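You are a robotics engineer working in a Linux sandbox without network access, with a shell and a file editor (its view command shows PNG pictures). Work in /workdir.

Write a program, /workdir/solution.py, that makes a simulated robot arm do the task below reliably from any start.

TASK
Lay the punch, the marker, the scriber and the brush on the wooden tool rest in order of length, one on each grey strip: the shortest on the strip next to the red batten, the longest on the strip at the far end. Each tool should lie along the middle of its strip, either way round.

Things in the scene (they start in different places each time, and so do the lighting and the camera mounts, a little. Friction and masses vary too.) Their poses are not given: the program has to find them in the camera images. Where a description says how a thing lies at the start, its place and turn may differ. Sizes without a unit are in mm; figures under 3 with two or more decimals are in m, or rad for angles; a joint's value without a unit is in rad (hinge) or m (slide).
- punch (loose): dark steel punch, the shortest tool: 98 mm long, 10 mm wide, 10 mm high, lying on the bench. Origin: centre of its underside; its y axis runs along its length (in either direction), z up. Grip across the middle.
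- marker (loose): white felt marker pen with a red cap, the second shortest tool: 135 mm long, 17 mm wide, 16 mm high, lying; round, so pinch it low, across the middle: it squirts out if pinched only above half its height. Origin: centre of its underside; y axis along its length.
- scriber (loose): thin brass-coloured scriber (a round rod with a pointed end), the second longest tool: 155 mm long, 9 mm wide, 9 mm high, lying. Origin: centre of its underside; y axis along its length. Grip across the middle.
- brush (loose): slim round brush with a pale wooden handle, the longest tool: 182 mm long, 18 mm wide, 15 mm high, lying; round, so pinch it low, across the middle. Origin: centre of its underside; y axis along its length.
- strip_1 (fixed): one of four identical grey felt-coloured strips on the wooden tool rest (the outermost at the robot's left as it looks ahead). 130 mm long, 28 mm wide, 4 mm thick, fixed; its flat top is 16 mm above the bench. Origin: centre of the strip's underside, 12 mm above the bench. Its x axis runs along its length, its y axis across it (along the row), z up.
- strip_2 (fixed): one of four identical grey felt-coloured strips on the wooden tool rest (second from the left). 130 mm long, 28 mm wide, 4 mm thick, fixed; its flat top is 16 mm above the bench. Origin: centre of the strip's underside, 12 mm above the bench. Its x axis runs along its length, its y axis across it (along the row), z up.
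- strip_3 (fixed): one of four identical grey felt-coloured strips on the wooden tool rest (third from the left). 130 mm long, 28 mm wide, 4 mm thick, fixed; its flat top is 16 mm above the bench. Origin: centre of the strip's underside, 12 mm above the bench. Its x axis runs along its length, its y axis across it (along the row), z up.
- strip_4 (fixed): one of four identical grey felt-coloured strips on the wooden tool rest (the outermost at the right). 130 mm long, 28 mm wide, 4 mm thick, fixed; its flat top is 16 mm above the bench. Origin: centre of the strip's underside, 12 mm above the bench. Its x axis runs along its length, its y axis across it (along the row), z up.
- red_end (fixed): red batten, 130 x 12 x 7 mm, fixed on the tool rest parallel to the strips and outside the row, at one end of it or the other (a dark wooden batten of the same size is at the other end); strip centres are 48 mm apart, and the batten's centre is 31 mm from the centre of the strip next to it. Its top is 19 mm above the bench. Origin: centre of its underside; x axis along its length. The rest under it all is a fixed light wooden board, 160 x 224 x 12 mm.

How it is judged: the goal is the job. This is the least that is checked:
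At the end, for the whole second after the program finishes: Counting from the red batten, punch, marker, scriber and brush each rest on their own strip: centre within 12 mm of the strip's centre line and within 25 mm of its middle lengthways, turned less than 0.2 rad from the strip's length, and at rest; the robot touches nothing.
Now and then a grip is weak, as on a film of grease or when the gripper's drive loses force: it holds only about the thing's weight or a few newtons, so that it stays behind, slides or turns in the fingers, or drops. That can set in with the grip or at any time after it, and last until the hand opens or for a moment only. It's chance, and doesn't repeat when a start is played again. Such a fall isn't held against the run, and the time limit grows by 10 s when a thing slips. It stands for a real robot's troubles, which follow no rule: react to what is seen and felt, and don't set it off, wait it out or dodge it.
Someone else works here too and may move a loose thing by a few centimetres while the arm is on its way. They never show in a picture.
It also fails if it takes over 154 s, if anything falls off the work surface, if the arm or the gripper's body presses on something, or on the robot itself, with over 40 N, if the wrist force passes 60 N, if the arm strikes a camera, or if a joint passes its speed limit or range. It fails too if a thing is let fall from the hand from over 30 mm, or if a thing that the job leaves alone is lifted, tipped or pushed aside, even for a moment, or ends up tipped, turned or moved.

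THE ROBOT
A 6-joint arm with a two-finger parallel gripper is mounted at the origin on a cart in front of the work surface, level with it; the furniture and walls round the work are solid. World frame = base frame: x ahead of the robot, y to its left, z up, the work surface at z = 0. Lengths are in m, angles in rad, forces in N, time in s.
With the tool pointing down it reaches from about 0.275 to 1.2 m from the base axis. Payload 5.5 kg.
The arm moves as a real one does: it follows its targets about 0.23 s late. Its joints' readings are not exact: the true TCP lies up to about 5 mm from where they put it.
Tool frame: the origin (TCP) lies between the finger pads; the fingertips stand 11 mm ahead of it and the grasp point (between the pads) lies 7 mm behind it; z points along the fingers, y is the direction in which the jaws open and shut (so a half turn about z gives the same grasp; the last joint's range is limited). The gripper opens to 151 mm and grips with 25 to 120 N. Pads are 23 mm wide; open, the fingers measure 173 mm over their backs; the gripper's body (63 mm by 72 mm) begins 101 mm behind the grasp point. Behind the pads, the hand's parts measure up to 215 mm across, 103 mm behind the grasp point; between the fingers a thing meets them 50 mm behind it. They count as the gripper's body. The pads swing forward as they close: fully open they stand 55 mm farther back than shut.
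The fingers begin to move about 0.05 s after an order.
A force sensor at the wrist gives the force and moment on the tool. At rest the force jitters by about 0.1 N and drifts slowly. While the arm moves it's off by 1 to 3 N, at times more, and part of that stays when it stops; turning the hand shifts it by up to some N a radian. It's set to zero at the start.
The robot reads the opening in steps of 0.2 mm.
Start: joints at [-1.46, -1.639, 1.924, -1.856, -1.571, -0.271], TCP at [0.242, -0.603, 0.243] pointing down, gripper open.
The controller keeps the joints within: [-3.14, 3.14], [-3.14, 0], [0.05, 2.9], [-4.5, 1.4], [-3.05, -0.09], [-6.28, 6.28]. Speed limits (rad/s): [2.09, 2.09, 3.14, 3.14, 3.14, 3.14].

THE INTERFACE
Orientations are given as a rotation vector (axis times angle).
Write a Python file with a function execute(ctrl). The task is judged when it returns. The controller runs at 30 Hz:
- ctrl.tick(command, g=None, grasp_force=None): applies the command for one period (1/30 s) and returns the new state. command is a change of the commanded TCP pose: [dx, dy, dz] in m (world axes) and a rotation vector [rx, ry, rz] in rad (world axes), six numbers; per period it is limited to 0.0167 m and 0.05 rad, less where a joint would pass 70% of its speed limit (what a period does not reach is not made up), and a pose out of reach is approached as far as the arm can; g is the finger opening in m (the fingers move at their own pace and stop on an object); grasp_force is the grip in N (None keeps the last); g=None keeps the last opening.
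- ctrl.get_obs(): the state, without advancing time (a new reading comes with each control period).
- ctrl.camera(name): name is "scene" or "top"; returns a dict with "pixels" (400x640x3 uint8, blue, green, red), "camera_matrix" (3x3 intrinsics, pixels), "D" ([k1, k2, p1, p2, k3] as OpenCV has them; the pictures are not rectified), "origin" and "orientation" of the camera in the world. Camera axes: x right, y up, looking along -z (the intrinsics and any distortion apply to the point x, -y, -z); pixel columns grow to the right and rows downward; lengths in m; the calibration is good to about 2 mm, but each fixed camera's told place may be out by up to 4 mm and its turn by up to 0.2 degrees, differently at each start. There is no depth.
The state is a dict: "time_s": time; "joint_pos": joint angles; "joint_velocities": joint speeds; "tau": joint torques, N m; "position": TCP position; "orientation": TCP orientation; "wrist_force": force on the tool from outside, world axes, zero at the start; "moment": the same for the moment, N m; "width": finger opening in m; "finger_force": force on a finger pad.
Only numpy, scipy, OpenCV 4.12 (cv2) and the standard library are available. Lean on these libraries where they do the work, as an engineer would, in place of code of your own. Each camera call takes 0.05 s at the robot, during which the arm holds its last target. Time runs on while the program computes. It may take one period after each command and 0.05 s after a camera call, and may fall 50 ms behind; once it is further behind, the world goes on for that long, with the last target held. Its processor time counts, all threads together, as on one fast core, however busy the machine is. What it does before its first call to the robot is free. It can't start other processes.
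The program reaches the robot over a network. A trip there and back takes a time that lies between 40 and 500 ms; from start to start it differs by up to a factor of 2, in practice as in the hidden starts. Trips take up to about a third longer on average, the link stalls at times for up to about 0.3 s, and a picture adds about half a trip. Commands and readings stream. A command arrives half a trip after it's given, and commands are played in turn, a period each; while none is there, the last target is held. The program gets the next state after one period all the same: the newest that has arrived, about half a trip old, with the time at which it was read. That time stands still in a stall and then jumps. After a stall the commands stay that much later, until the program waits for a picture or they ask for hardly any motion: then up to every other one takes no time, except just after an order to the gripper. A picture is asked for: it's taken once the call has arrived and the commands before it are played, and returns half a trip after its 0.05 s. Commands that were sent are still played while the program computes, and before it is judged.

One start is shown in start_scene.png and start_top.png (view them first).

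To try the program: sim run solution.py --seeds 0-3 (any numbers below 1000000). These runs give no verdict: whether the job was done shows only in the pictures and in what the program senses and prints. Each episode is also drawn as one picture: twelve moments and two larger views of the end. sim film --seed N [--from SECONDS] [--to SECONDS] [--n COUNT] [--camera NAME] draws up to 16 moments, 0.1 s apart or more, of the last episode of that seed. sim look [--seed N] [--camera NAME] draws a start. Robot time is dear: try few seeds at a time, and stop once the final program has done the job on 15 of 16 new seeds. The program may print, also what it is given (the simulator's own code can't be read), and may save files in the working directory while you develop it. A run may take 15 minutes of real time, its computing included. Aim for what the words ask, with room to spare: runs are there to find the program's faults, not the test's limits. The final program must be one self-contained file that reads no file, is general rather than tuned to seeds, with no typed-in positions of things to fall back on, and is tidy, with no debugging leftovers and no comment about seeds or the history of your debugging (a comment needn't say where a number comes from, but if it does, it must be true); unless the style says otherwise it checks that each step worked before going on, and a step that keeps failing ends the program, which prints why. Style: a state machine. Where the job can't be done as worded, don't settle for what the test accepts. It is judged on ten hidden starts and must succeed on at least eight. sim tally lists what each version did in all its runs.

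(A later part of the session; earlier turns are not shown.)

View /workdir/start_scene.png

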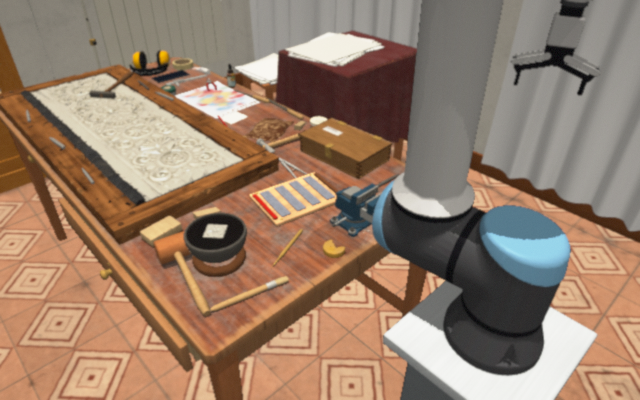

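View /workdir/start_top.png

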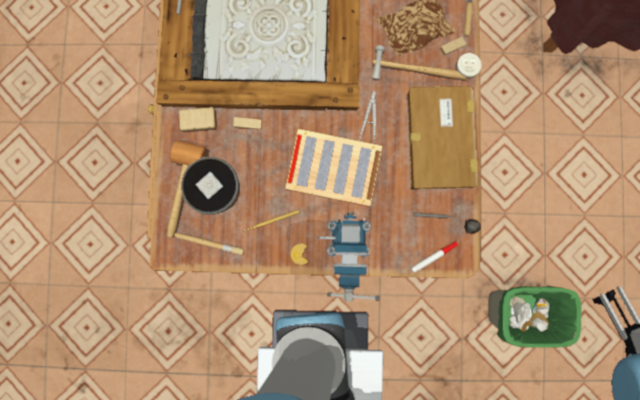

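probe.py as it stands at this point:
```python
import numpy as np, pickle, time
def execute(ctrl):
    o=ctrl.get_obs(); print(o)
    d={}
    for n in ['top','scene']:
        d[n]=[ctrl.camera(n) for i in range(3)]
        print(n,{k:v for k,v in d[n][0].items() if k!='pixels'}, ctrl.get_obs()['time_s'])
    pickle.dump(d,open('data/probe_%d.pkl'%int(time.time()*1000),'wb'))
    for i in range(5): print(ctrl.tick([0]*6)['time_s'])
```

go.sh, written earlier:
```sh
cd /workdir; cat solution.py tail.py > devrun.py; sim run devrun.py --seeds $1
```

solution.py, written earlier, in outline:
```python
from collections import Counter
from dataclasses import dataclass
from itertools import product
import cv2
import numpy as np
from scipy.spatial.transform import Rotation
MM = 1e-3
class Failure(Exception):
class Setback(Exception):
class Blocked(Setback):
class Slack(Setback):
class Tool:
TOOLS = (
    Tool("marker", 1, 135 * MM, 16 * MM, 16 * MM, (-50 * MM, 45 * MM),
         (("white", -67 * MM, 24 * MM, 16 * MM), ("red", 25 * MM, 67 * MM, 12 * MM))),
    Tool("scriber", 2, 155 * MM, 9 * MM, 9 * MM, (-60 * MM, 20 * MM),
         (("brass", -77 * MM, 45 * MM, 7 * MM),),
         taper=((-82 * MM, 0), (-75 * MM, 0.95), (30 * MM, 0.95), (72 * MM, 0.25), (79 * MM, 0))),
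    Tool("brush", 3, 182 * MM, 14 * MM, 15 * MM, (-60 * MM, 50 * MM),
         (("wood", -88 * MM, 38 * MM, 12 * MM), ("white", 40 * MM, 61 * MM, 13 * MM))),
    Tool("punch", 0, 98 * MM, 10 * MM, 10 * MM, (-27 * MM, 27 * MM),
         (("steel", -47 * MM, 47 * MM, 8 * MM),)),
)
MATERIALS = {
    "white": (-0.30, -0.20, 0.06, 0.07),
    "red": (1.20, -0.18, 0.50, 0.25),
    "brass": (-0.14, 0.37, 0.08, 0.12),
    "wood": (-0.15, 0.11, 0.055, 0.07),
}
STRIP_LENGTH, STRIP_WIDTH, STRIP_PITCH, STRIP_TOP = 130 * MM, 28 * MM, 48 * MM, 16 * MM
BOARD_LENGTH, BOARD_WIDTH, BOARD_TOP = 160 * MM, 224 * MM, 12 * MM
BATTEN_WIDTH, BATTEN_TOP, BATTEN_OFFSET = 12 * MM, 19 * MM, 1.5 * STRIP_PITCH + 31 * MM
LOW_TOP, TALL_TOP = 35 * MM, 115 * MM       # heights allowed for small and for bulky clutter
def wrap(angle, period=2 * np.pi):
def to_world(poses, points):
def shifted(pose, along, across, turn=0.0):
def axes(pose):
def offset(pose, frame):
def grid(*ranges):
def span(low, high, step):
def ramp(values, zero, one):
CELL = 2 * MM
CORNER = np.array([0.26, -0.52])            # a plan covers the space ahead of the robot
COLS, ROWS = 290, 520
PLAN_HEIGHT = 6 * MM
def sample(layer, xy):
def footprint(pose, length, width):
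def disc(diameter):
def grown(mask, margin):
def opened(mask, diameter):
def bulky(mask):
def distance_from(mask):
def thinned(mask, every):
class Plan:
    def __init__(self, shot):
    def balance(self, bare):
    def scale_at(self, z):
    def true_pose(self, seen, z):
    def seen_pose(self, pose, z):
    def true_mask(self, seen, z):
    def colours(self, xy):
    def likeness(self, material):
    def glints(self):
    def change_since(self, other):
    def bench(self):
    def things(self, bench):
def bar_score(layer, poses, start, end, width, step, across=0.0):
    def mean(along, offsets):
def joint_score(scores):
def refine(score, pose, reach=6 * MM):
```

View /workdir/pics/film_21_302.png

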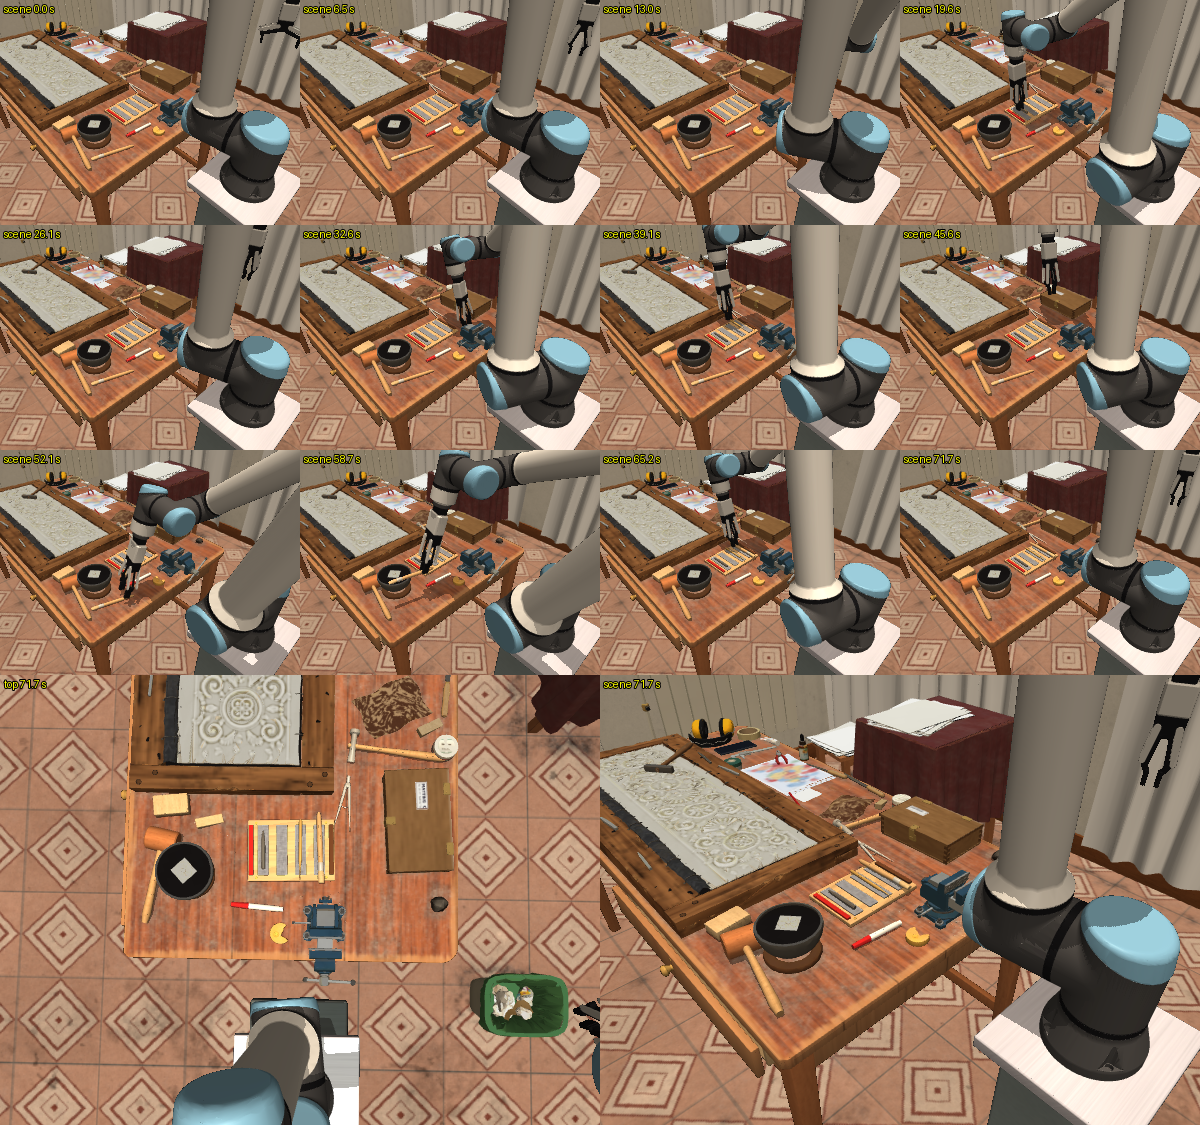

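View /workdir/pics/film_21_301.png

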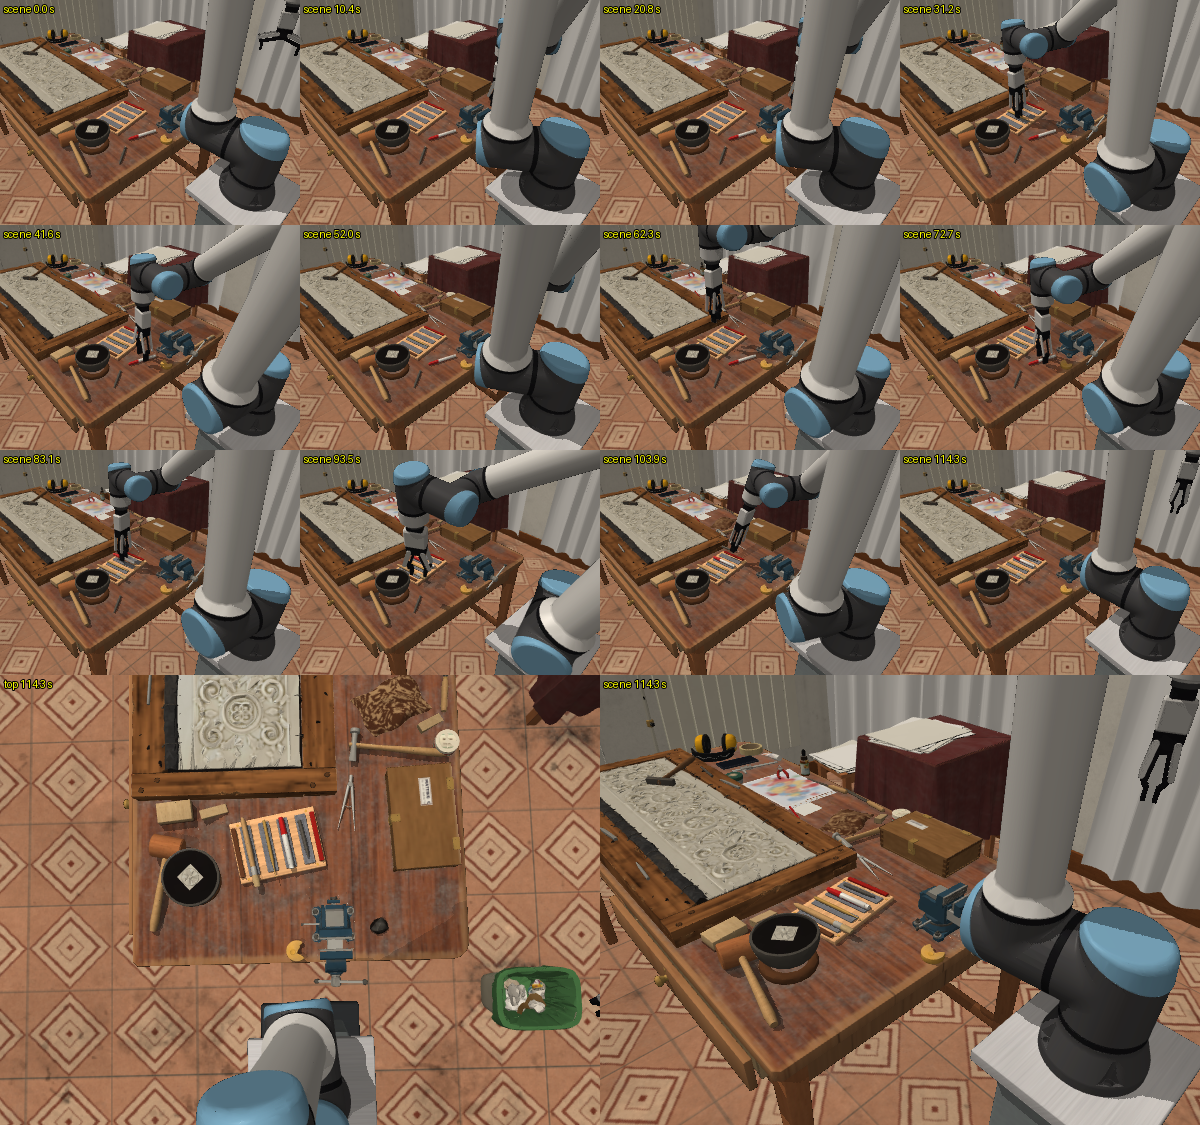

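```bash
cd /workdir; mkdir -p old; mv data/probe_* old/; sim run probe.py --seeds 302 >/dev/null; mv data/probe_* data/p302.pkl; mv old/probe_* data/; cat > t4.py <<'E'
import pickle
import solution as S
from solution import *
np.set_printoptions(precision=2,suppress=True,linewidth=200)
d=pickle.load(open('data/p302.pkl','rb')); _s=S.search
def srch(*a,**k):
    r=_s(*a,**k); print(r); return r
S.search=srch
b=Bench(lambda n:d['top'][0]); p=b.plan; print(b.poses.keys())
raw=Plan(d['top'][0]); print('bench',[np.median(l[b.bare]) for l in (raw.light,raw.redness,raw.yellowness)])
g=lambda x:cv2.cvtColor((x*255).astype('u1'),8)
cv2.imwrite('a.png',cv2.resize(np.vstack([np.hstack([x.transpose(1,0,2)[::-1,::-1] for x in r]) for r in ((p.pixels,g(p.likeness('white'))),(g(p.likeness('red')),g(b.top*1.)))]),None,fx=1.6,fy=1.6))
xy=grid(span(.46,.50,.004),[.11])[None]; print(sample(p.redness,xy),sample(p.yellowness,xy),sample(p.pixels[...,2].copy(),xy),sep='\n')
E
python3 t4.py
```

View /workdir/a.png

```text
(array([0.63, 0.02, 0.03]), 0.9511213898658752)
(array([0.48, 0.06, 4.61]), 0.12135108560323715)
(array([ 0.49, -0.16,  3.46]), 0.7802389860153198)
(array([0.45, 0.27, 1.26]), 0.8841567039489746)
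(array([ 0.42, -0.32,  4.01]), 0.8569978475570679)
dict_keys([Tool(name='scriber', slot=2, length=0.155, width=0.009000000000000001, height=0.009000000000000001, shank=(-0.06, 0.02), parts=(('brass', -0.077, 0.045, 0.007),), taper=((-0.082, 0), (-0.075, 0.95), (0.03, 0.95), (0.07200000000000001, 0.25), (0.079, 0))), Tool(name='brush', slot=3, length=0.182, width=0.014, height=0.015, shank=(-0.06, 0.05), parts=(('wood', -0.088, 0.038, 0.012), ('white', 0.04, 0.061, 0.013000000000000001)), taper=()), Tool(name='punch', slot=0, length=0.098, width=0.01, height=0.01, shank=(-0.027, 0.027), parts=(('steel', -0.047, 0.047, 0.008),), taper=())])
bench [np.float32(4.955827), np.float32(0.32208347), np.float32(0.28995228)]
[[ 0.03  0.02 -0.04 -0.14 -0.33 -0.35 -0.34 -0.31 -0.09 -0.07 -0.1 ]]
[[-0.    0.01 -0.06 -0.13 -0.25 -0.31 -0.3  -0.24 -0.09 -0.08 -0.1 ]]
[[175 173 177 171 215 230 230 205 170 176 176]]
```

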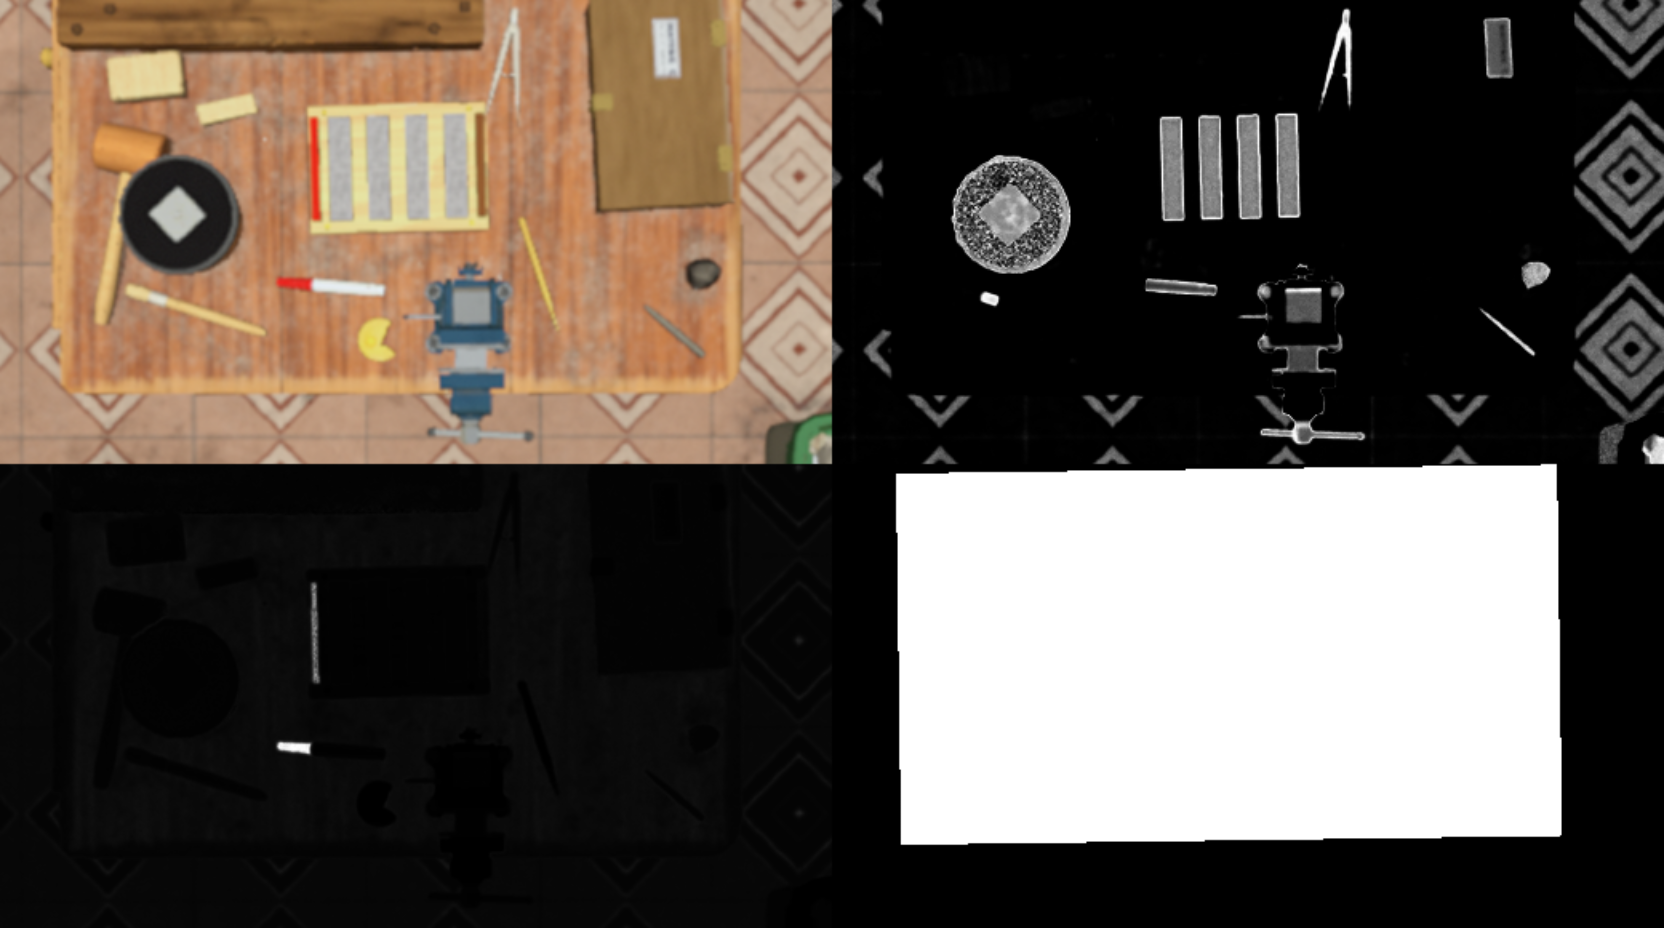

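```bash
cd /workdir && cat solution.py
```

```bash
cd /workdir && ls; cat t4.py; cat vt2.py; cat t3.py; cat replay.py; cat go.sh; sim tally
```

```text
"""Lay the punch, marker, scriber and brush on the tool rest in order of length.

A state machine (class Job) goes round

    survey -> approach -> confirm -> descend -> grip -> carry -> set_down -> release -> withdraw

with a detour through retighten if the grip goes slack on the way down. Any step that goes
wrong leads through withdraw to a fresh survey. The survey is made with the arm out of the way
and checks every tool against its strip, so it also notices tools that were dropped, moved or
badly laid. It ends the job once all four lie right, or says why they cannot be made to.
"""
from collections import Counter
from dataclasses import dataclass
from itertools import product

import cv2
import numpy as np
from scipy.spatial.transform import Rotation

MM = 1e-3


class Failure(Exception):
    """The job cannot go on; the message says why."""


class Setback(Exception):
    """This try at a tool has gone wrong; the message says how."""


class Blocked(Setback):
    """The hand has met something unexpected."""


class Slack(Setback):
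    """The fingers no longer feel the tool."""


# -------------------------------------------------------------------- the things

@dataclass(frozen=True)
class Tool:
    name: str
    slot: int               # its strip, counted from the red batten
    length: float
    width: float            # where it is gripped
    height: float
    shank: tuple            # the stretch of its axis that can be gripped
    parts: tuple            # (material, from, to, width) along its axis
    taper: tuple = ()       # (along, boldness) of a rod that fades into a point


TOOLS = (
    Tool("marker", 1, 135 * MM, 16 * MM, 16 * MM, (-50 * MM, 45 * MM),
         (("white", -67 * MM, 24 * MM, 16 * MM), ("red", 25 * MM, 67 * MM, 12 * MM))),
    Tool("scriber", 2, 155 * MM, 9 * MM, 9 * MM, (-60 * MM, 20 * MM),
         (("brass", -77 * MM, 45 * MM, 7 * MM),),
         taper=((-82 * MM, 0), (-75 * MM, 0.95), (30 * MM, 0.95), (72 * MM, 0.25), (79 * MM, 0))),
    Tool("brush", 3, 182 * MM, 14 * MM, 15 * MM, (-60 * MM, 50 * MM),
         (("wood", -88 * MM, 38 * MM, 12 * MM), ("white", 40 * MM, 61 * MM, 13 * MM))),
    Tool("punch", 0, 98 * MM, 10 * MM, 10 * MM, (-27 * MM, 27 * MM),
         (("steel", -47 * MM, 47 * MM, 8 * MM),)),
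)

# Log R/G and log G/B less the bench's (shadows hardly change either), and the spread in each.
MATERIALS = {
    "white": (-0.30, -0.20, 0.06, 0.07),
    "red": (1.20, -0.18, 0.50, 0.25),
    "brass": (-0.14, 0.37, 0.08, 0.12),
    "wood": (-0.15, 0.11, 0.055, 0.07),
}

STRIP_LENGTH, STRIP_WIDTH, STRIP_PITCH, STRIP_TOP = 130 * MM, 28 * MM, 48 * MM, 16 * MM
BOARD_LENGTH, BOARD_WIDTH, BOARD_TOP = 160 * MM, 224 * MM, 12 * MM
BATTEN_WIDTH, BATTEN_TOP, BATTEN_OFFSET = 12 * MM, 19 * MM, 1.5 * STRIP_PITCH + 31 * MM
LOW_TOP, TALL_TOP = 35 * MM, 115 * MM       # heights allowed for small and for bulky clutter


# ------------------------------------------- plane geometry: a pose is (x, y, turn)

def wrap(angle, period=2 * np.pi):
    return (angle + period / 2) % period - period / 2


def to_world(poses, points):
    """Points (along, across) in the frames of the poses: (..., 3), (n, 2) -> (..., n, 2)."""
    poses, points = np.asarray(poses)[..., None, :], np.asarray(points)
    c, s = np.cos(poses[..., 2]), np.sin(poses[..., 2])
    return np.stack([poses[..., 0] + c * points[:, 0] - s * points[:, 1],
                     poses[..., 1] + s * points[:, 0] + c * points[:, 1]], axis=-1)


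def shifted(pose, along, across, turn=0.0):
    return np.append(to_world(pose, [(along, across)])[0], pose[2] + turn)


def axes(pose):
    """Unit vectors along and across a pose, as rows."""
    c, s = np.cos(pose[2]), np.sin(pose[2])
    return np.array([[c, s], [-s, c]])


def offset(pose, frame):
    """(along, across, turn) of a rod from a frame, whichever way round it lies."""
    return np.append(axes(frame) @ (pose[:2] - frame[:2]), wrap(pose[2] - frame[2], np.pi))


def grid(*ranges):
    return np.stack(np.meshgrid(*ranges, indexing="ij"), axis=-1).reshape(-1, len(ranges))


def span(low, high, step):
    return np.linspace(low, high, max(2, round((high - low) / step) + 1))


def ramp(values, zero, one):
    return np.clip((values - zero) / (one - zero), 0, 1)


# ---------------------------------------------------------- plans of the bench

CELL = 2 * MM
CORNER = np.array([0.26, -0.52])            # a plan covers the space ahead of the robot
COLS, ROWS = 290, 520
PLAN_HEIGHT = 6 * MM


def sample(layer, xy):
    """Values of a plan layer at world points (..., n, 2)."""
    cells = ((xy - CORNER) / CELL).astype(np.float32)
    rows = cells.reshape(-1, *cells.shape[-2:])
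    values = cv2.remap(layer, rows, None, cv2.INTER_LINEAR, borderMode=cv2.BORDER_REPLICATE)
    return values.reshape(cells.shape[:-1])


def footprint(pose, length, width):
    """Mask of the cells under a rectangle."""
    corners = to_world(pose, np.array([(1, 1), (1, -1), (-1, -1), (-1, 1)]) * (length / 2, width / 2))
    mask = np.zeros((ROWS, COLS), np.uint8)
    cv2.fillConvexPoly(mask, np.round((corners - CORNER) / CELL * 16).astype(np.int32), 1, shift=4)
    return mask > 0


def disc(diameter):
    size = round(diameter / CELL) | 1
    return cv2.getStructuringElement(cv2.MORPH_ELLIPSE, (size, size))


def grown(mask, margin):
    return cv2.dilate(mask.astype(np.uint8), disc(2 * margin)) > 0


def opened(mask, diameter):
    return cv2.morphologyEx(mask.astype(np.uint8), cv2.MORPH_OPEN, disc(diameter))


def bulky(mask):
    """The part of a mask that is too large to be a tool or a scrap."""
    solid = cv2.morphologyEx(mask.astype(np.uint8), cv2.MORPH_CLOSE, disc(10 * MM))
    return opened(solid, 50 * MM) > 0


def distance_from(mask):
    """Distance of each cell from the edge of a mask, negative inside it."""
    outside, inside = (cv2.distanceTransform(m.astype(np.uint8), cv2.DIST_L2, 5) for m in (~mask, mask))
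    return np.minimum(np.where(mask, 0.5 - inside, outside - 0.5) * np.float32(CELL), np.float32(1))


def thinned(mask, every):
    sparse = np.zeros_like(mask)
    sparse[::every, ::every] = mask[::every, ::every]
    return sparse


class Plan:
    """A camera picture redrawn as a plan of the bench, in log-colour layers."""

    def __init__(self, shot):
        self.origin = np.asarray(shot["origin"], float)
        to_camera = np.diag([1, -1, -1]) @ Rotation.from_rotvec(shot["orientation"]).as_matrix().T
        first_cell = np.append(CORNER, PLAN_HEIGHT) - self.origin
        cell_to_ray = to_camera @ np.column_stack([(CELL, 0, 0), (0, CELL, 0), first_cell])
        maps = cv2.initUndistortRectifyMap(
            np.asarray(shot["camera_matrix"], float), np.asarray(shot["D"], float),
            np.linalg.inv(cell_to_ray), np.eye(3), (COLS, ROWS), cv2.CV_32FC1)
        self.pixels = cv2.remap(shot["pixels"], *maps, cv2.INTER_CUBIC)
        blue, green, red = cv2.split(np.log(self.pixels.astype(np.float32) + 8))
        self.light, self.redness, self.yellowness = green, red - green, green - blue

    def balance(self, bare):
        """Make the layers relative to a mask of mostly bare bench."""
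        for layer in (self.light, self.redness, self.yellowness):
            layer -= np.median(layer[bare])

    def scale_at(self, z):
        """Things at height z are this much nearer to the camera's foot than they seem."""
        return (self.origin[2] - z) / (self.origin[2] - PLAN_HEIGHT)

    def true_pose(self, seen, z):
        return np.append(self.origin[:2] + (seen[:2] - self.origin[:2]) * self.scale_at(z), seen[2])

    def seen_pose(self, pose, z):
        return np.append(self.origin[:2] + (pose[:2] - self.origin[:2]) / self.scale_at(z), pose[2])

    def true_mask(self, seen, z):
        scale, foot = self.scale_at(z), (self.origin[:2] - CORNER) / CELL
        warp = np.column_stack([scale * np.eye(2), (1 - scale) * foot])
        return cv2.warpAffine(seen.astype(np.uint8), warp, (COLS, ROWS), flags=cv2.INTER_NEAREST) > 0

    def colours(self, xy):
        return np.stack([sample(self.redness, xy), sample(self.yellowness, xy)], axis=-1)

    def likeness(self, material):
        """How much each cell looks like the material, from 0 to 1."""
        if material == "steel":     # grey like the dust on the bench, but darker
            darker = cv2.morphologyEx(self.light + self.redness, cv2.MORPH_BLACKHAT, disc(22 * MM))
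            return ramp(self.redness, -0.08, -0.22) * ramp(self.yellowness, 0.0, -0.08) * ramp(darker, -0.2, 0.2)
        redness, yellowness, red_spread, yellow_spread = MATERIALS[material]
        return np.exp(-0.5 * (((self.redness - redness) / red_spread) ** 2
                              + ((self.yellowness - yellowness) / yellow_spread) ** 2))

    def glints(self):
        """1 on and beside thin bright things, 0 elsewhere."""
        brighter = cv2.morphologyEx(self.light, cv2.MORPH_TOPHAT, disc(14 * MM))
        return ramp(cv2.dilate(brighter, disc(8 * MM)), 0.18, 0.32)

    def change_since(self, other):
        """0 where the two plans look alike, up to 1 where they differ."""
        light = self.light - other.light
        change = np.sqrt((light - np.median(light)) ** 2 + (self.redness - other.redness) ** 2
                         + (self.yellowness - other.yellowness) ** 2)
        return ramp(change, 0.05, 0.12)

    def bench(self):
        """Mask of the bench top inside its pale border: the rectangle round the reddish patches."""
        _, labels, stats, _ = cv2.connectedComponentsWithStats(
            opened(cv2.blur(self.redness, (3, 3)) > -0.025, 24 * MM))
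        large = np.flatnonzero(stats[1:, cv2.CC_STAT_AREA] * CELL ** 2 > 0.004) + 1
        if len(large) == 0:
            raise Failure("the bench top is not to be seen")
        centre, size, turn = cv2.minAreaRect(cv2.findNonZero(np.isin(labels, large).astype(np.uint8)))
        pose = np.append(CORNER + np.multiply(centre, CELL), np.radians(turn))
        return footprint(pose, *(np.multiply(size, CELL) - 24 * MM))

    def things(self, bench):
        """Mask of whatever is not bare bench, dust or shadow."""
        # Long shadows reach in from the bench's border, and are redder than a dark thing is.
        _, patches = cv2.connectedComponents(opened(self.light < -0.25, 14 * MM))
        shadow = (patches > 0) & np.isin(patches, patches[grown(~bench, 20 * MM)])
        dull = cv2.blur(self.redness + 0.2 * self.light, (7, 7)) < -0.095
        dark = opened(dull & (self.light < np.where(shadow, -1.0, -0.25)), 24 * MM) > 0
        red = np.ascontiguousarray(self.pixels[..., 2])
        sooty = (red + 8.0 < 0.84 * (cv2.medianBlur(red, 51) + 8.0)) & (self.redness < -0.08)
        if (shadow & bench).any():
            greyer = self.redness < np.median(self.redness[shadow & bench]) - 0.13
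            sooty = np.where(grown(shadow, 6 * MM), greyer & shadow & bench, sooty)
        yellow = self.yellowness - 0.8 * self.redness
        plain = (self.redness < -0.28) | (yellow > 0.28) | dark | sooty
        faint = (self.redness < -0.2) | (yellow > 0.15) | (self.redness > 0.35)
        return opened(plain | (faint & bench), 5 * MM) > 0


# ------------------------------------------------- finding the rest and the tools

def bar_score(layer, poses, start, end, width, step, across=0.0):
    """How well a layer shows a bar that is 1 inside and 0 round about, for each pose."""
    def mean(along, offsets):
        return sample(layer, to_world(poses, grid(along, np.add(offsets, across)))).mean(axis=-1)

    along = span(start + 2 * MM, end - 2 * MM, step)
    flank = width / 2 + 4 * MM
    sides = np.maximum(mean(along, [flank]), mean(along, [-flank]))
    ends = mean([start - 10 * MM, start - 4 * MM, end + 4 * MM, end + 10 * MM], [0])
    return mean(along, [-width / 4, width / 4]) - sides - 0.3 * ends


def joint_score(scores):
    """Score of a thing whose bars must all be there."""
    return (np.mean(scores, axis=0) + np.min(scores, axis=0)) / 2


def refine(score, pose, reach=6 * MM):
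    """Climb to the best pose near a rough one; returns it with its score."""
    steps = grid(*[np.linspace(-1, 1, 5)] * 3)
    while reach > 0.4 * MM:
        poses = np.column_stack([to_world(pose, steps[:, :2] * (1.5 * reach, reach)),
                                 pose[2] + steps[:, 2] * reach / (60 * MM)])
        scores = score(poses, 4 * MM)
        pose = poses[scores.argmax()]
        reach /= 2
    return pose, float(scores.max())


def search(score, centres, turns, tries=3):
    """Best pose with its centre near one of the marked cells; returns it with its score."""
    xy = np.argwhere(centres)[:, ::-1] * CELL + CORNER
    if len(xy) == 0:
        return None, 0.0
    poses = np.array([np.column_stack([xy, np.full(len(xy), turn)]) for turn in turns])
    batches = np.array_split(poses.reshape(-1, 3), 1 + poses.size // 10000)
    scores = np.concatenate([score(batch, 16 * MM) for batch in batches])
    poses, fits = np.concatenate(batches), []
    for _ in range(tries):
        rough = poses[scores.argmax()]
        fits.append(refine(score, rough))
        scores[(np.hypot(*(poses[:, :2] - rough[:2]).T) < 12 * MM)
               & (abs(wrap(poses[:, 2] - rough[2])) < 0.3)] = -np.inf
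    return max(fits, key=lambda fit: fit[1])


def find_rest(plan):
    """Seen pose of the tool rest, x along the strips and y towards the red batten."""
    grey = ramp(plan.yellowness, 0.3, 0.0)

    def score(poses, step):
        return joint_score([bar_score(grey, poses, -STRIP_LENGTH / 2, STRIP_LENGTH / 2, STRIP_WIDTH,
                                      2 * step, (slot - 1.5) * STRIP_PITCH) for slot in range(4)])

    between_strips = (grey < 0.4) & (cv2.blur(grey, (45, 45)) > 0.4) & (plan.redness < 0.22)
    pose, quality = search(score, thinned(between_strips, 3), np.arange(0, np.pi, 0.1))
    if quality < 0.4:
        raise Failure("the tool rest is not to be seen")
    batten = grid(span(-55 * MM, 55 * MM, 10 * MM), [BATTEN_OFFSET])
    redder = np.median(sample(plan.redness, to_world(pose, batten))
                       - sample(plan.redness, to_world(pose, -batten)))
    if abs(redder) < 0.25:
        raise Failure("the red batten cannot be told from the dark one")
    return shifted(pose, 0, 0, np.pi * (redder < 0))


def find_tool(tool, plan, allowed, expected=None):
    """Seen pose of a tool, or None. 'allowed' weights the cells that it may cover."""
    layers = {part[0]: plan.likeness(part[0]) * allowed for part in tool.parts}

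    def score(poses, step):
        return joint_score([bar_score(layers[material], poses, *shape, step)
                            for material, *shape in tool.parts])

    body = layers[tool.parts[0][0]]
    ridges = thinned(body - cv2.blur(body, (19, 19)) > 0.25, 2)
    quality = 0.0
    if expected is not None:
        turns = expected[2] + grid([0, np.pi], span(-0.16, 0.16, 0.08)).sum(axis=1)
        pose, quality = search(score, ridges & footprint(expected, 140 * MM, 36 * MM), turns)
< truncated lines 345-779 >
...ne more neatly
GRIP_FORCE, LIGHT_GRIP_FORCE = 32.0, 12.0
HOVER_HEIGHT = 30 * MM          # of the fingertips, for the last look
MOST_TRIES = 5
WELL_LAID = np.array([12 * MM, 4.5 * MM, 0.08])       # along, across and turn
LAID = np.array([20 * MM, 9 * MM, 0.15])


class Alignment:
    """Kalman estimate of what to add to a place seen by the camera to send the hand there."""

    def __init__(self):
        self.shift, self.covariance = np.zeros(2), (4 * MM) ** 2 * np.eye(2)

    @property
    def error(self):
        """Standard error of the hand's place, in its worst direction."""
        return np.sqrt(np.linalg.eigvalsh(self.covariance).max() + (1.5 * MM) ** 2)

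    def learn(self, picked, aimed, landed):
        """Use where a tool landed, given where it was picked and aimed (all the same way round)."""
        along, across, turn = offset(landed, aimed)
        if abs(along) > 18 * MM or abs(across) > 14 * MM or abs(turn) > 0.08:
            return      # it slipped, rolled or was moved
        # The fingers centre a tool sideways, but an error along it at the pick is carried with it.
        slope = np.array([axes(aimed)[0] - axes(picked)[0], axes(aimed)[1]])
        noise = np.diag([(3.5 * MM) ** 2, (1.3 * MM) ** 2])
        gain = self.covariance @ slope.T @ np.linalg.inv(slope @ self.covariance @ slope.T + noise)
        self.shift = self.shift - gain @ (along, across)
        self.covariance = (np.eye(2) - gain @ slope) @ self.covariance + (0.5 * MM) ** 2 * np.eye(2)


class Job:
    """The state machine. Each state is a method that returns the next one, or None at the end."""

    def __init__(self, ctrl):
        self.arm = Arm(ctrl)
        self.camera = ctrl.camera
        self.lookout = self.arm.pose.copy()
        self.bench = None
        self.alignment = Alignment()
        self.touched = 0.0, 6.5 * MM    # error of the height reading, and how far that may be out
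        self.tries, self.troubles = Counter(), {}
        self.expected = {}          # where each tool should be at the next survey
        self.last_laid = None       # (tool, picked, aimed), still to be checked
        self.deadline = TIME_LIMIT
        self.doubted = {}           # where a last look said that each tool had gone from
        # The current try:
        self.tool = self.pose = self.grasp = self.glimpses = self.aim = None
        self.support = self.safe_height = self.hand_height = 0.0
        self.seen_in_place = self.light_grip = False

    def run(self):
        state = self.survey
        while state is not None:
            try:
                state = state()
            except Setback as setback:
                if state == self.withdraw:
                    raise Failure(f"while withdrawing, {setback}") from None
                self.say(f"{self.tool.name}: {setback}")
                self.troubles[self.tool] = str(setback)
                state = self.withdraw

    def say(self, text):
        print(f"{self.arm.time:6.1f} s  {text}")

    def hand_pose(self, pose, z, near_yaw):
        hand = self.grasp.hand_pose(self.tool, pose, z, near_yaw)
        hand[:2] += self.alignment.shift
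        return hand

    def height_error(self):
        """Error of the height reading with this grasp, and how far that may be out."""
        error, doubt = self.touched
        return error, max(doubt, self.grasp.height_doubt)

    def reach(self, opening):
        return reach_below(hand_rotation(self.arm.pose[3:]), opening)

    def check_hold(self):
        if self.arm.held_width() < 2 * MM:
            self.deadline += SLIP_ALLOWANCE
            raise Setback("it slipped out of the fingers")

    def survey(self):
        """With the arm out of the way, find the tools and choose which to lay next."""
        if self.bench is None:
            self.bench = Bench(self.camera)
        else:
            self.bench.survey(self.expected)
        bench, poses = self.bench, self.bench.poses
        self.expected.update(poses)
        if self.last_laid is not None:
            tool, picked, aimed = self.last_laid
            self.last_laid = None
            if tool in poses:
                self.alignment.learn(picked, aimed, poses[tool])
                along, across, turn = bench.error(tool)
                self.say(f"{tool.name}: lies {across / MM:.1f} mm off the centre line, "
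                         f"{along / MM:.1f} mm along, turned {turn:.2f} rad")

        def outside(limits):
            return [tool for tool in poses if (abs(bench.error(tool)) > limits).any()]

        def doable(tools, tries):
            return [tool for tool in tools if self.tries[tool] < tries and bench.strip_is_free(tool)]

        todo = doable(outside(LAID), MOST_TRIES)
        if not todo and self.arm.time < TIME_LIMIT - TIME_TO_SPARE:
            todo = doable(outside(WELL_LAID), MOST_TRIES - 1)
        if not todo or self.arm.time > self.deadline - SHORTEST_TRY:
            return self.finish([tool for tool in TOOLS if tool not in poses], outside(LAID))
        error, lows = self.alignment.error, {tool: bench.low_clutter(tool) for tool in todo}
        grasps = {tool: plan_grasp(tool, poses[tool], lows[tool], bench.tall, error) for tool in todo}

        def drawback(tool):
            """Tools with room round them go first; the end strips wait until the alignment is known."""
            axis = grid(span(-tool.length / 2, tool.length / 2, 8 * MM), [0])
            room = sample(lows[tool], to_world(poses[tool], axis)).min() - tool.width / 2
            return (grasps[tool].cost + 0.3 * hazard(room, error)
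                    + 0.1 * (tool.slot in (0, 3)) + 0.05 * self.tries[tool])

        self.tool = tool = min(todo, key=drawback)
        self.pose, self.grasp = poses[tool], grasps[tool]
        self.support = bench.support(tool, self.pose)
        neighbours = bench.others_in(tool, shifted(self.pose, self.grasp.along, 0), 100 * MM, 140 * MM)
        self.glimpses = bench.glimpses([tool] + neighbours)
        self.tries[tool] += 1
        return self.approach

    def finish(self, missing, astray):
        reasons = [f"the {tool.name} is not to be seen" for tool in missing]
        reasons += [f"the {tool.name} is not on its strip after {self.tries[tool]} tries "
                    f"(last trouble: {self.troubles.get(tool, 'none felt')})" for tool in astray]
        if reasons:
            raise Failure("; ".join(reasons))
        self.say("all four tools lie on their strips")

    def approach(self):
        """Bring the fingers over the tool."""
        arm = self.arm
        # Above this height of the fingertips no part of the hand can meet anything bulky.
        xy, heights = self.grasp.outline(self.tool, self.pose)
        self.safe_height = np.max(TALL_TOP - heights, where=sample(self.bench.tall, xy) < 1 * MM, initial=0)
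        tips = max(self.support + self.bench.pile(self.tool) + HOVER_HEIGHT, self.safe_height + 7 * MM)
        arm.step(opening=self.grasp.opening, grip=GRIP_FORCE)
        above = self.hand_pose(self.pose, TRAVEL_HEIGHT, arm.pose[3])
        hover = tips + reach_below(hand_rotation(above[3:]), self.grasp.opening)
        watch = arm.knock_watch()
        arm.move([arc_round_base(arm.pose, above), at_height(above, hover)], FAST, watch)
        arm.settle(watch)
        return self.confirm

    def confirm(self):
        """Take a last look, in case someone has moved the tool or a neighbour in the meantime."""
        plans = {name: self.bench.look(name) for name in ("top", "scene")}
        self.seen_in_place = True
        for tool, glimpses in self.glimpses.items():
            there, gone = np.transpose([glimpses[name].compare(plan) for name, plan in plans.items()])
            pose = self.bench.poses[tool]
            # On the grey strips, the grey arm in front of a tool looks like its absence.
            looks_moved = gone.max() > 10 * MM and not self.bench.support(tool, pose)
            if looks_moved or (tool is self.tool and there.sum() < 14 * MM):
                self.seen_in_place = False
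            false_alarm = tool in self.doubted and np.hypot(*offset(pose, self.doubted[tool])[:2]) < 4 * MM
            if looks_moved and not false_alarm:
                self.doubted[tool] = pose
                raise Setback(f"the {tool.name} is no longer where it was")
        return self.descend

    def descend(self):
        """Lower the open fingers round the tool and feel for what it lies on."""
        arm, tool, pile = self.arm, self.tool, self.bench.pile(self.tool)
        error, doubt = self.height_error()
        ground = error + self.reach(self.grasp.opening)     # the reading with the fingertips on the bench
        # Creep from the height at which the hand could first meet something.
        first_touch = max(self.support + pile + (0.0 if self.seen_in_place else tool.height), self.safe_height)
        free, watch = arm.force, arm.knock_watch()
        arm.move([at_height(arm.pose, min(arm.pose[2], ground + first_touch + doubt))], 2 * GENTLE, watch)
        if self.bench.over_strips(tool):    # the fingers must not sink between the strips
            z = arm.creep_down(ground + STRIP_TOP, free) or ground + STRIP_TOP
        else:
            z = arm.creep_down(ground - doubt - 2 * MM, free)
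        if z is None:
            raise Setback("the fingers did not find the bench")
        if z > ground + self.support + pile + doubt:
            raise Blocked("the fingers came down on something")
        if not self.support and not pile and self.grasp.height_doubt <= self.touched[1]:
            ground = z
            self.touched = z - self.reach(self.grasp.opening), self.grasp.height_doubt
        # The pads swing forward as they shut. A tool that was missed before is pinched lower.
        swing = self.reach(tool.width) - self.reach(self.grasp.opening)
        rise = max(0.0, swing) + (TIP_GAP if self.tries[tool] < 3 else TIP_GAP / 2)
        self.hand_height = np.clip(z - self.support, ground - doubt, ground + tool.height / 2) + rise
        arm.step(at_height(arm.pose, z + rise))
        arm.wait(0.3)
        return self.grip

    def grip(self):
        """Shut the fingers, and go on only with a firm hold of something of the right width."""
        arm = self.arm

        def firm():
            return arm.state["finger_force"] > 0.7 * GRIP_FORCE

        for _ in range(3):
            arm.step(opening=0.0, grip=GRIP_FORCE)
            arm.wait(1.2, firm)
            arm.wait(0.2)
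            width = arm.held_width()
            if firm() and abs(width - self.tool.width) < 4.5 * MM:
                return self.carry
            weak = not firm() and width > 2 * MM
            arm.open_to(self.grasp.opening)
            if not weak:
                raise Setback(f"the fingers shut on {width / MM:.0f} mm")
            self.say(f"{self.tool.name}: the grip is weak, gripping again")
        raise Setback("the grip stays weak")

    def carry(self):
        """Take the tool to a little above its strip."""
        arm, bench = self.arm, self.bench
        held_turn = arm.pose[3] - self.pose[2]
        strip = bench.strip(self.tool)
        ends = [(-self.tool.length / 2, 0), (self.tool.length / 2, 0)]

        def drawback(aim):
            """Turning takes time, and both the hand and the tool must clear the clutter."""
            xy, heights = self.grasp.outline(self.tool, aim)
            margin = sample(bench.tall, np.vstack([xy[heights + STRIP_TOP < TALL_TOP], to_world(aim, ends)])).min()
            yaw = aim[2] + held_turn
            return (abs(yaw - arm.pose[3]) + abs(yaw - self.lookout[3]) + abs(offset(aim, strip)[0]) / (4 * MM)
                    + 30 * (hazard(margin, self.alignment.error) + cramp(self.hand_pose(aim, 0, yaw))))

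        nearest = self.pose[2] + wrap(strip[2] - self.pose[2], np.pi)
        self.aim = min((np.append(shifted(strip, slide, 0)[:2], nearest + turn)
                        for turn in (0, -np.pi, np.pi) for slide in span(-6 * MM, 6 * MM, 3 * MM)), key=drawback)
        small_shift = (np.hypot(*(self.aim - self.pose)[:2]) < 25 * MM and abs(self.aim[2] - self.pose[2]) < 0.25)
        height = arm.pose[2] + 26 * MM if small_shift else TRAVEL_HEIGHT
        above = self.hand_pose(self.aim, height, self.aim[2] + held_turn)
        arm.move([arc_over_bare_bench(at_height(arm.pose, height), above, self.tool, bench)],
                 CARRYING, self.check_hold)
        # A light grip lets a tool that has turned in the fingers give way when it touches.
        arm.step(opening=max(0.0, arm.held_width() - FINGER_GIVE * LIGHT_GRIP_FORCE))
        self.light_grip = True
        return self.set_down

    def set_down(self):
        """Lower the tool until it is felt to touch its strip."""
        arm = self.arm
        free, knock = arm.force, arm.knock_watch()

        def hold():
            if self.light_grip and arm.state["finger_force"] < 0.15 * LIGHT_GRIP_FORCE:
                raise Slack
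            self.check_hold()

        def watch():
            hold()
            knock()

        down, doubt = STRIP_TOP + self.hand_height, self.grasp.height_doubt
        # The tool may sag, and it hangs lower if it was taken from between two strips.
        hang = 2 * MM + (STRIP_TOP - BOARD_TOP if self.support else 0.0)
        try:
            arm.move([at_height(arm.pose, down + 20 * MM)], CARRYING, watch)
            arm.settle(watch)
            arm.move([at_height(arm.pose, down + doubt + hang)], GENTLE, watch)
            if arm.creep_down(down - doubt - 1 * MM, free, hold) is None:
                self.say(f"{self.tool.name}: no touch felt at the height of the strip")
        except Slack:
            return self.retighten
        except Blocked:
            self.say(f"{self.tool.name}: it touched early")
            arm.wait(0.5)
            arm.creep_down(arm.pose[2] - 6 * MM, free)
        return self.release

    def retighten(self):
        """Stop above the strip and shut the fingers, to feel whether the tool is still there."""
        arm = self.arm
        self.say(f"{self.tool.name}: the grip has gone slack")
        arm.back_off(1 * MM)
        arm.step(opening=0.0)
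        self.light_grip = False
        arm.wait(0.7)
        self.check_hold()
        return self.set_down

    def release(self):
        arm = self.arm
        arm.wait(0.2)
        arm.open_to(arm.held_width() + 7 * MM)
        self.last_laid = self.tool, self.pose, self.aim
        self.expected[self.tool] = self.aim
        return self.withdraw

    def withdraw(self):
        """Go straight up and back out of the cameras' view."""
        arm = self.arm
        above = at_height(arm.pose, max(arm.pose[2], TRAVEL_HEIGHT))
        arm.move([arc_round_base(above, self.lookout)], FAST)
        arm.settle()
        return self.survey


def execute(ctrl):
    cv2.setNumThreads(1)
    try:
        Job(ctrl).run()
    except Failure as failure:
        print(f"Stopped: {failure}")
```

```text
a.png
b.png
c.png
calib.py
calib2.py
crude.py
data
dev.py
devmis.py
devrun.py
go.sh
hov.py
m0.png
m1.png
maps.py
mis.py
o0.png
o1.png
old
peaks.py
pics
probe.py
probe2.py
probe3.py
probe4.py
replay.py
solution.py
start_scene.png
start_top.png
sv.py
t1.py
t2.py
t3.py
t4.py
tail.py
v1.py
v2.py
v3.py
v3.py.bak
v4.py
v5.py
v6.py
v7.py
vision.py
vt.py
vt2.py
import pickle
import solution as S
from solution import *
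np.set_printoptions(precision=2,suppress=True,linewidth=200)
d=pickle.load(open('data/p302.pkl','rb')); _s=S.search
def srch(*a,**k):
    r=_s(*a,**k); print(r); return r
S.search=srch
b=Bench(lambda n:d['top'][0]); p=b.plan; print(b.poses.keys())
raw=Plan(d['top'][0]); print('bench',[np.median(l[b.bare]) for l in (raw.light,raw.redness,raw.yellowness)])
g=lambda x:cv2.cvtColor((x*255).astype('u1'),8)
cv2.imwrite('a.png',cv2.resize(np.vstack([np.hstack([x.transpose(1,0,2)[::-1,::-1] for x in r]) for r in ((p.pixels,g(p.likeness('white'))),(g(p.likeness('red')),g(b.top*1.)))]),None,fx=1.6,fy=1.6))
xy=grid(span(.46,.50,.004),[.11])[None]; print(sample(p.redness,xy),sample(p.yellowness,xy),sample(p.pixels[...,2].copy(),xy),sep='\n')
import pickle
import solution as S
from solution import *
from multiprocessing import Pool
cv2.setNumThreads(1)
T=pickle.load(open('data/tops2.pkl','rb')); T.update(pickle.load(open('data/tops.pkl','rb')))
Q=[]; _s=S.search; _f=S.find_tool
def srch(*a,**k):
    r=_s(*a,**k); Q.append(r[1]); return r
def ft(tool,plan,allowed,e=None):
    r=_f(tool,plan,allowed,e)
    if r is not None: _f(tool,plan,allowed*~footprint(r,tool.length+.01,tool.width+.012),e)
    else: Q.append(0)
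    return r
S.search=srch; S.find_tool=ft
def one(s):
    Q.clear(); b=Bench(lambda n:T[s])
    g={t.name:plan_grasp(t,b.poses[t],b.low_clutter(t),b.tall,.003).cost for t in b.poses}
    im=b.plan.pixels.copy()
    for t,p in b.seen.items(): cv2.polylines(im,[((to_world(p,np.array([(1,1),(1,-1),(-1,-1),(-1,1)])*(t.length/2,.013))-CORNER)/CELL).astype('i4')],True,(0,255,0),1)
    cv2.drawContours(im,cv2.findContours((b.tall<0).astype('u1'),1,1)[0],-1,(255,0,0),1)
    im=im.transpose(1,0,2)[::-1,::-1][50:270,30:-30].copy(); cv2.putText(im,str(s),(5,20),0,.6,(255,255,255),2)
    return list(Q),g,im
K=list(T); out=Pool(4).map(one,K); q=np.array([o[0] for o in out]); show=[]
print('rest',q[:,0].min())
for i,t in enumerate(TOOLS):
    a,f=q[:,1+2*i],q[:,2+2*i]; o=np.argsort(a-f)[:5]; print(t.name,[(K[k],round(a[k],2).item(),round(f[k],2).item()) for k in o]); show+=[k for k in o[:(4 if i==3 else 1)]]
c=sorted([(round(float(v),2),K[k],n,k) for k,o in enumerate(out) for n,v in o[1].items()])[::-1][:12]; print([x[:3] for x in c]); show+=[x[3] for x in c[:9]]
cv2.imwrite('a.png',np.vstack([np.hstack([out[k][2] for k in show[i*4:i*4+4]]) for i in range(4)]))
import pickle
from solution import *
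from multiprocessing import Pool
cv2.setNumThreads(1)
T=pickle.load(open('data/tops2.pkl','rb')); T.update(pickle.load(open('data/tops.pkl','rb')))
T[203]=pickle.load(open('data/run_380830_22362.pkl','rb'))[1][0][3]
def one(s):
    p=Plan(T[s]); rest=find_rest(p); b=footprint(rest,.162,.226); p.balance(grown(b,.05)&~grown(b,.006)); bu=bulky(p.things(p.bench())&~grown(b,.008))
    th=np.linspace(0,6.28,30); c=p.seen_pose(np.array([.554,.281,0]),.09); ring=(c[:2]+.055*np.c_[np.cos(th),np.sin(th)])[None]
    free=footprint(np.array([.42,.22,0]),.11,.36)|footprint(np.array([.455,-.28,0]),.17,.26)
    return s,round(float(sample(bu.astype('f4'),ring).mean()),2),int((bu&free).sum()),np.percentile(sample(p.light,ring),90).round(2).item(),np.percentile(sample(cv2.blur(p.redness+.2*p.light,(7,7)),ring),90).round(2).item()
o=Pool(4).map(one,list(T)); print('incomplete',[x for x in o if x[1]<.97]); print('false',[x[:3:2] for x in o if x[2]>20]); print(sorted(o,key=lambda x:-x[3])[:4],sorted(o,key=lambda x:-x[4])[:4])
import pickle,glob,sys
from solution import *
import solution as S
for f in sys.argv[1:]:
    log,pics,ev=pickle.load(open(f,'rb')); tops=[p[3] for p in pics if p[0]=='survey' and p[1]=='top']; it=iter(tops)
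    b=Bench(lambda n:next(it)); out=[]
    for k in range(1,len(tops)):
        b.survey({})
        out.append(' '.join('%s(%.0f,%.1f)'%(t.name[0],*(b.error(t)[:2]*1e3)) if t in b.poses else t.name+'MISSING' for t in TOOLS if t not in b.poses or b.over_strips(t)))
    print(f,*out,sep='\n   ')
cd /workdir; cat solution.py tail.py > devrun.py; sim run devrun.py --seeds $1
version 1, probe.py: 3 runs, on seeds 0-1,302; peak wrist force 0 N, highest fall 0 mm, largest shift of a thing to be left alone 0 mm
version 2, probe2.py: 1 runs, on seeds 0; peak wrist force 60 N, highest fall 0 mm, largest shift of a thing to be left alone 10 mm
version 3, probe2.py: 1 runs, on seeds 0; peak wrist force 17 N, highest fall 0 mm, largest shift of a thing to be left alone 10 mm
version 4, probe3.py: 1 runs, on seeds 2; peak wrist force 64 N, highest fall 0 mm, largest shift of a thing to be left alone 0 mm
version 5, probe4.py: 1 runs, on seeds 2; peak wrist force 4 N, highest fall 0 mm, largest shift of a thing to be left alone 0 mm
version 6, devrun.py: 2 runs, on seeds 0-1; peak wrist force 26 N, highest fall 0 mm, largest shift of a thing to be left alone 0 mm
version 7, devrun.py: 3 runs, on seeds 47,72,84; peak wrist force 22 N, highest fall 0 mm, largest shift of a thing to be left alone 0 mm
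version 8, devrun.py: 4 runs, on seeds 200-203; peak wrist force 23 N, highest fall 0 mm, largest shift of a thing to be left alone 0 mm
version 9, devmis.py: 1 runs, on seeds 202; peak wrist force 23 N, highest fall 1 mm, largest shift of a thing to be left alone 0 mm
version 10, devmis.py: 1 runs, on seeds 202; peak wrist force 23 N, highest fall 0 mm, largest shift of a thing to be left alone 0 mm
version 11, solution.py as it stands: 4 runs, on seeds 300-303; peak wrist force 23 N, highest fall 0 mm, largest shift of a thing to be left alone 0 mm
```

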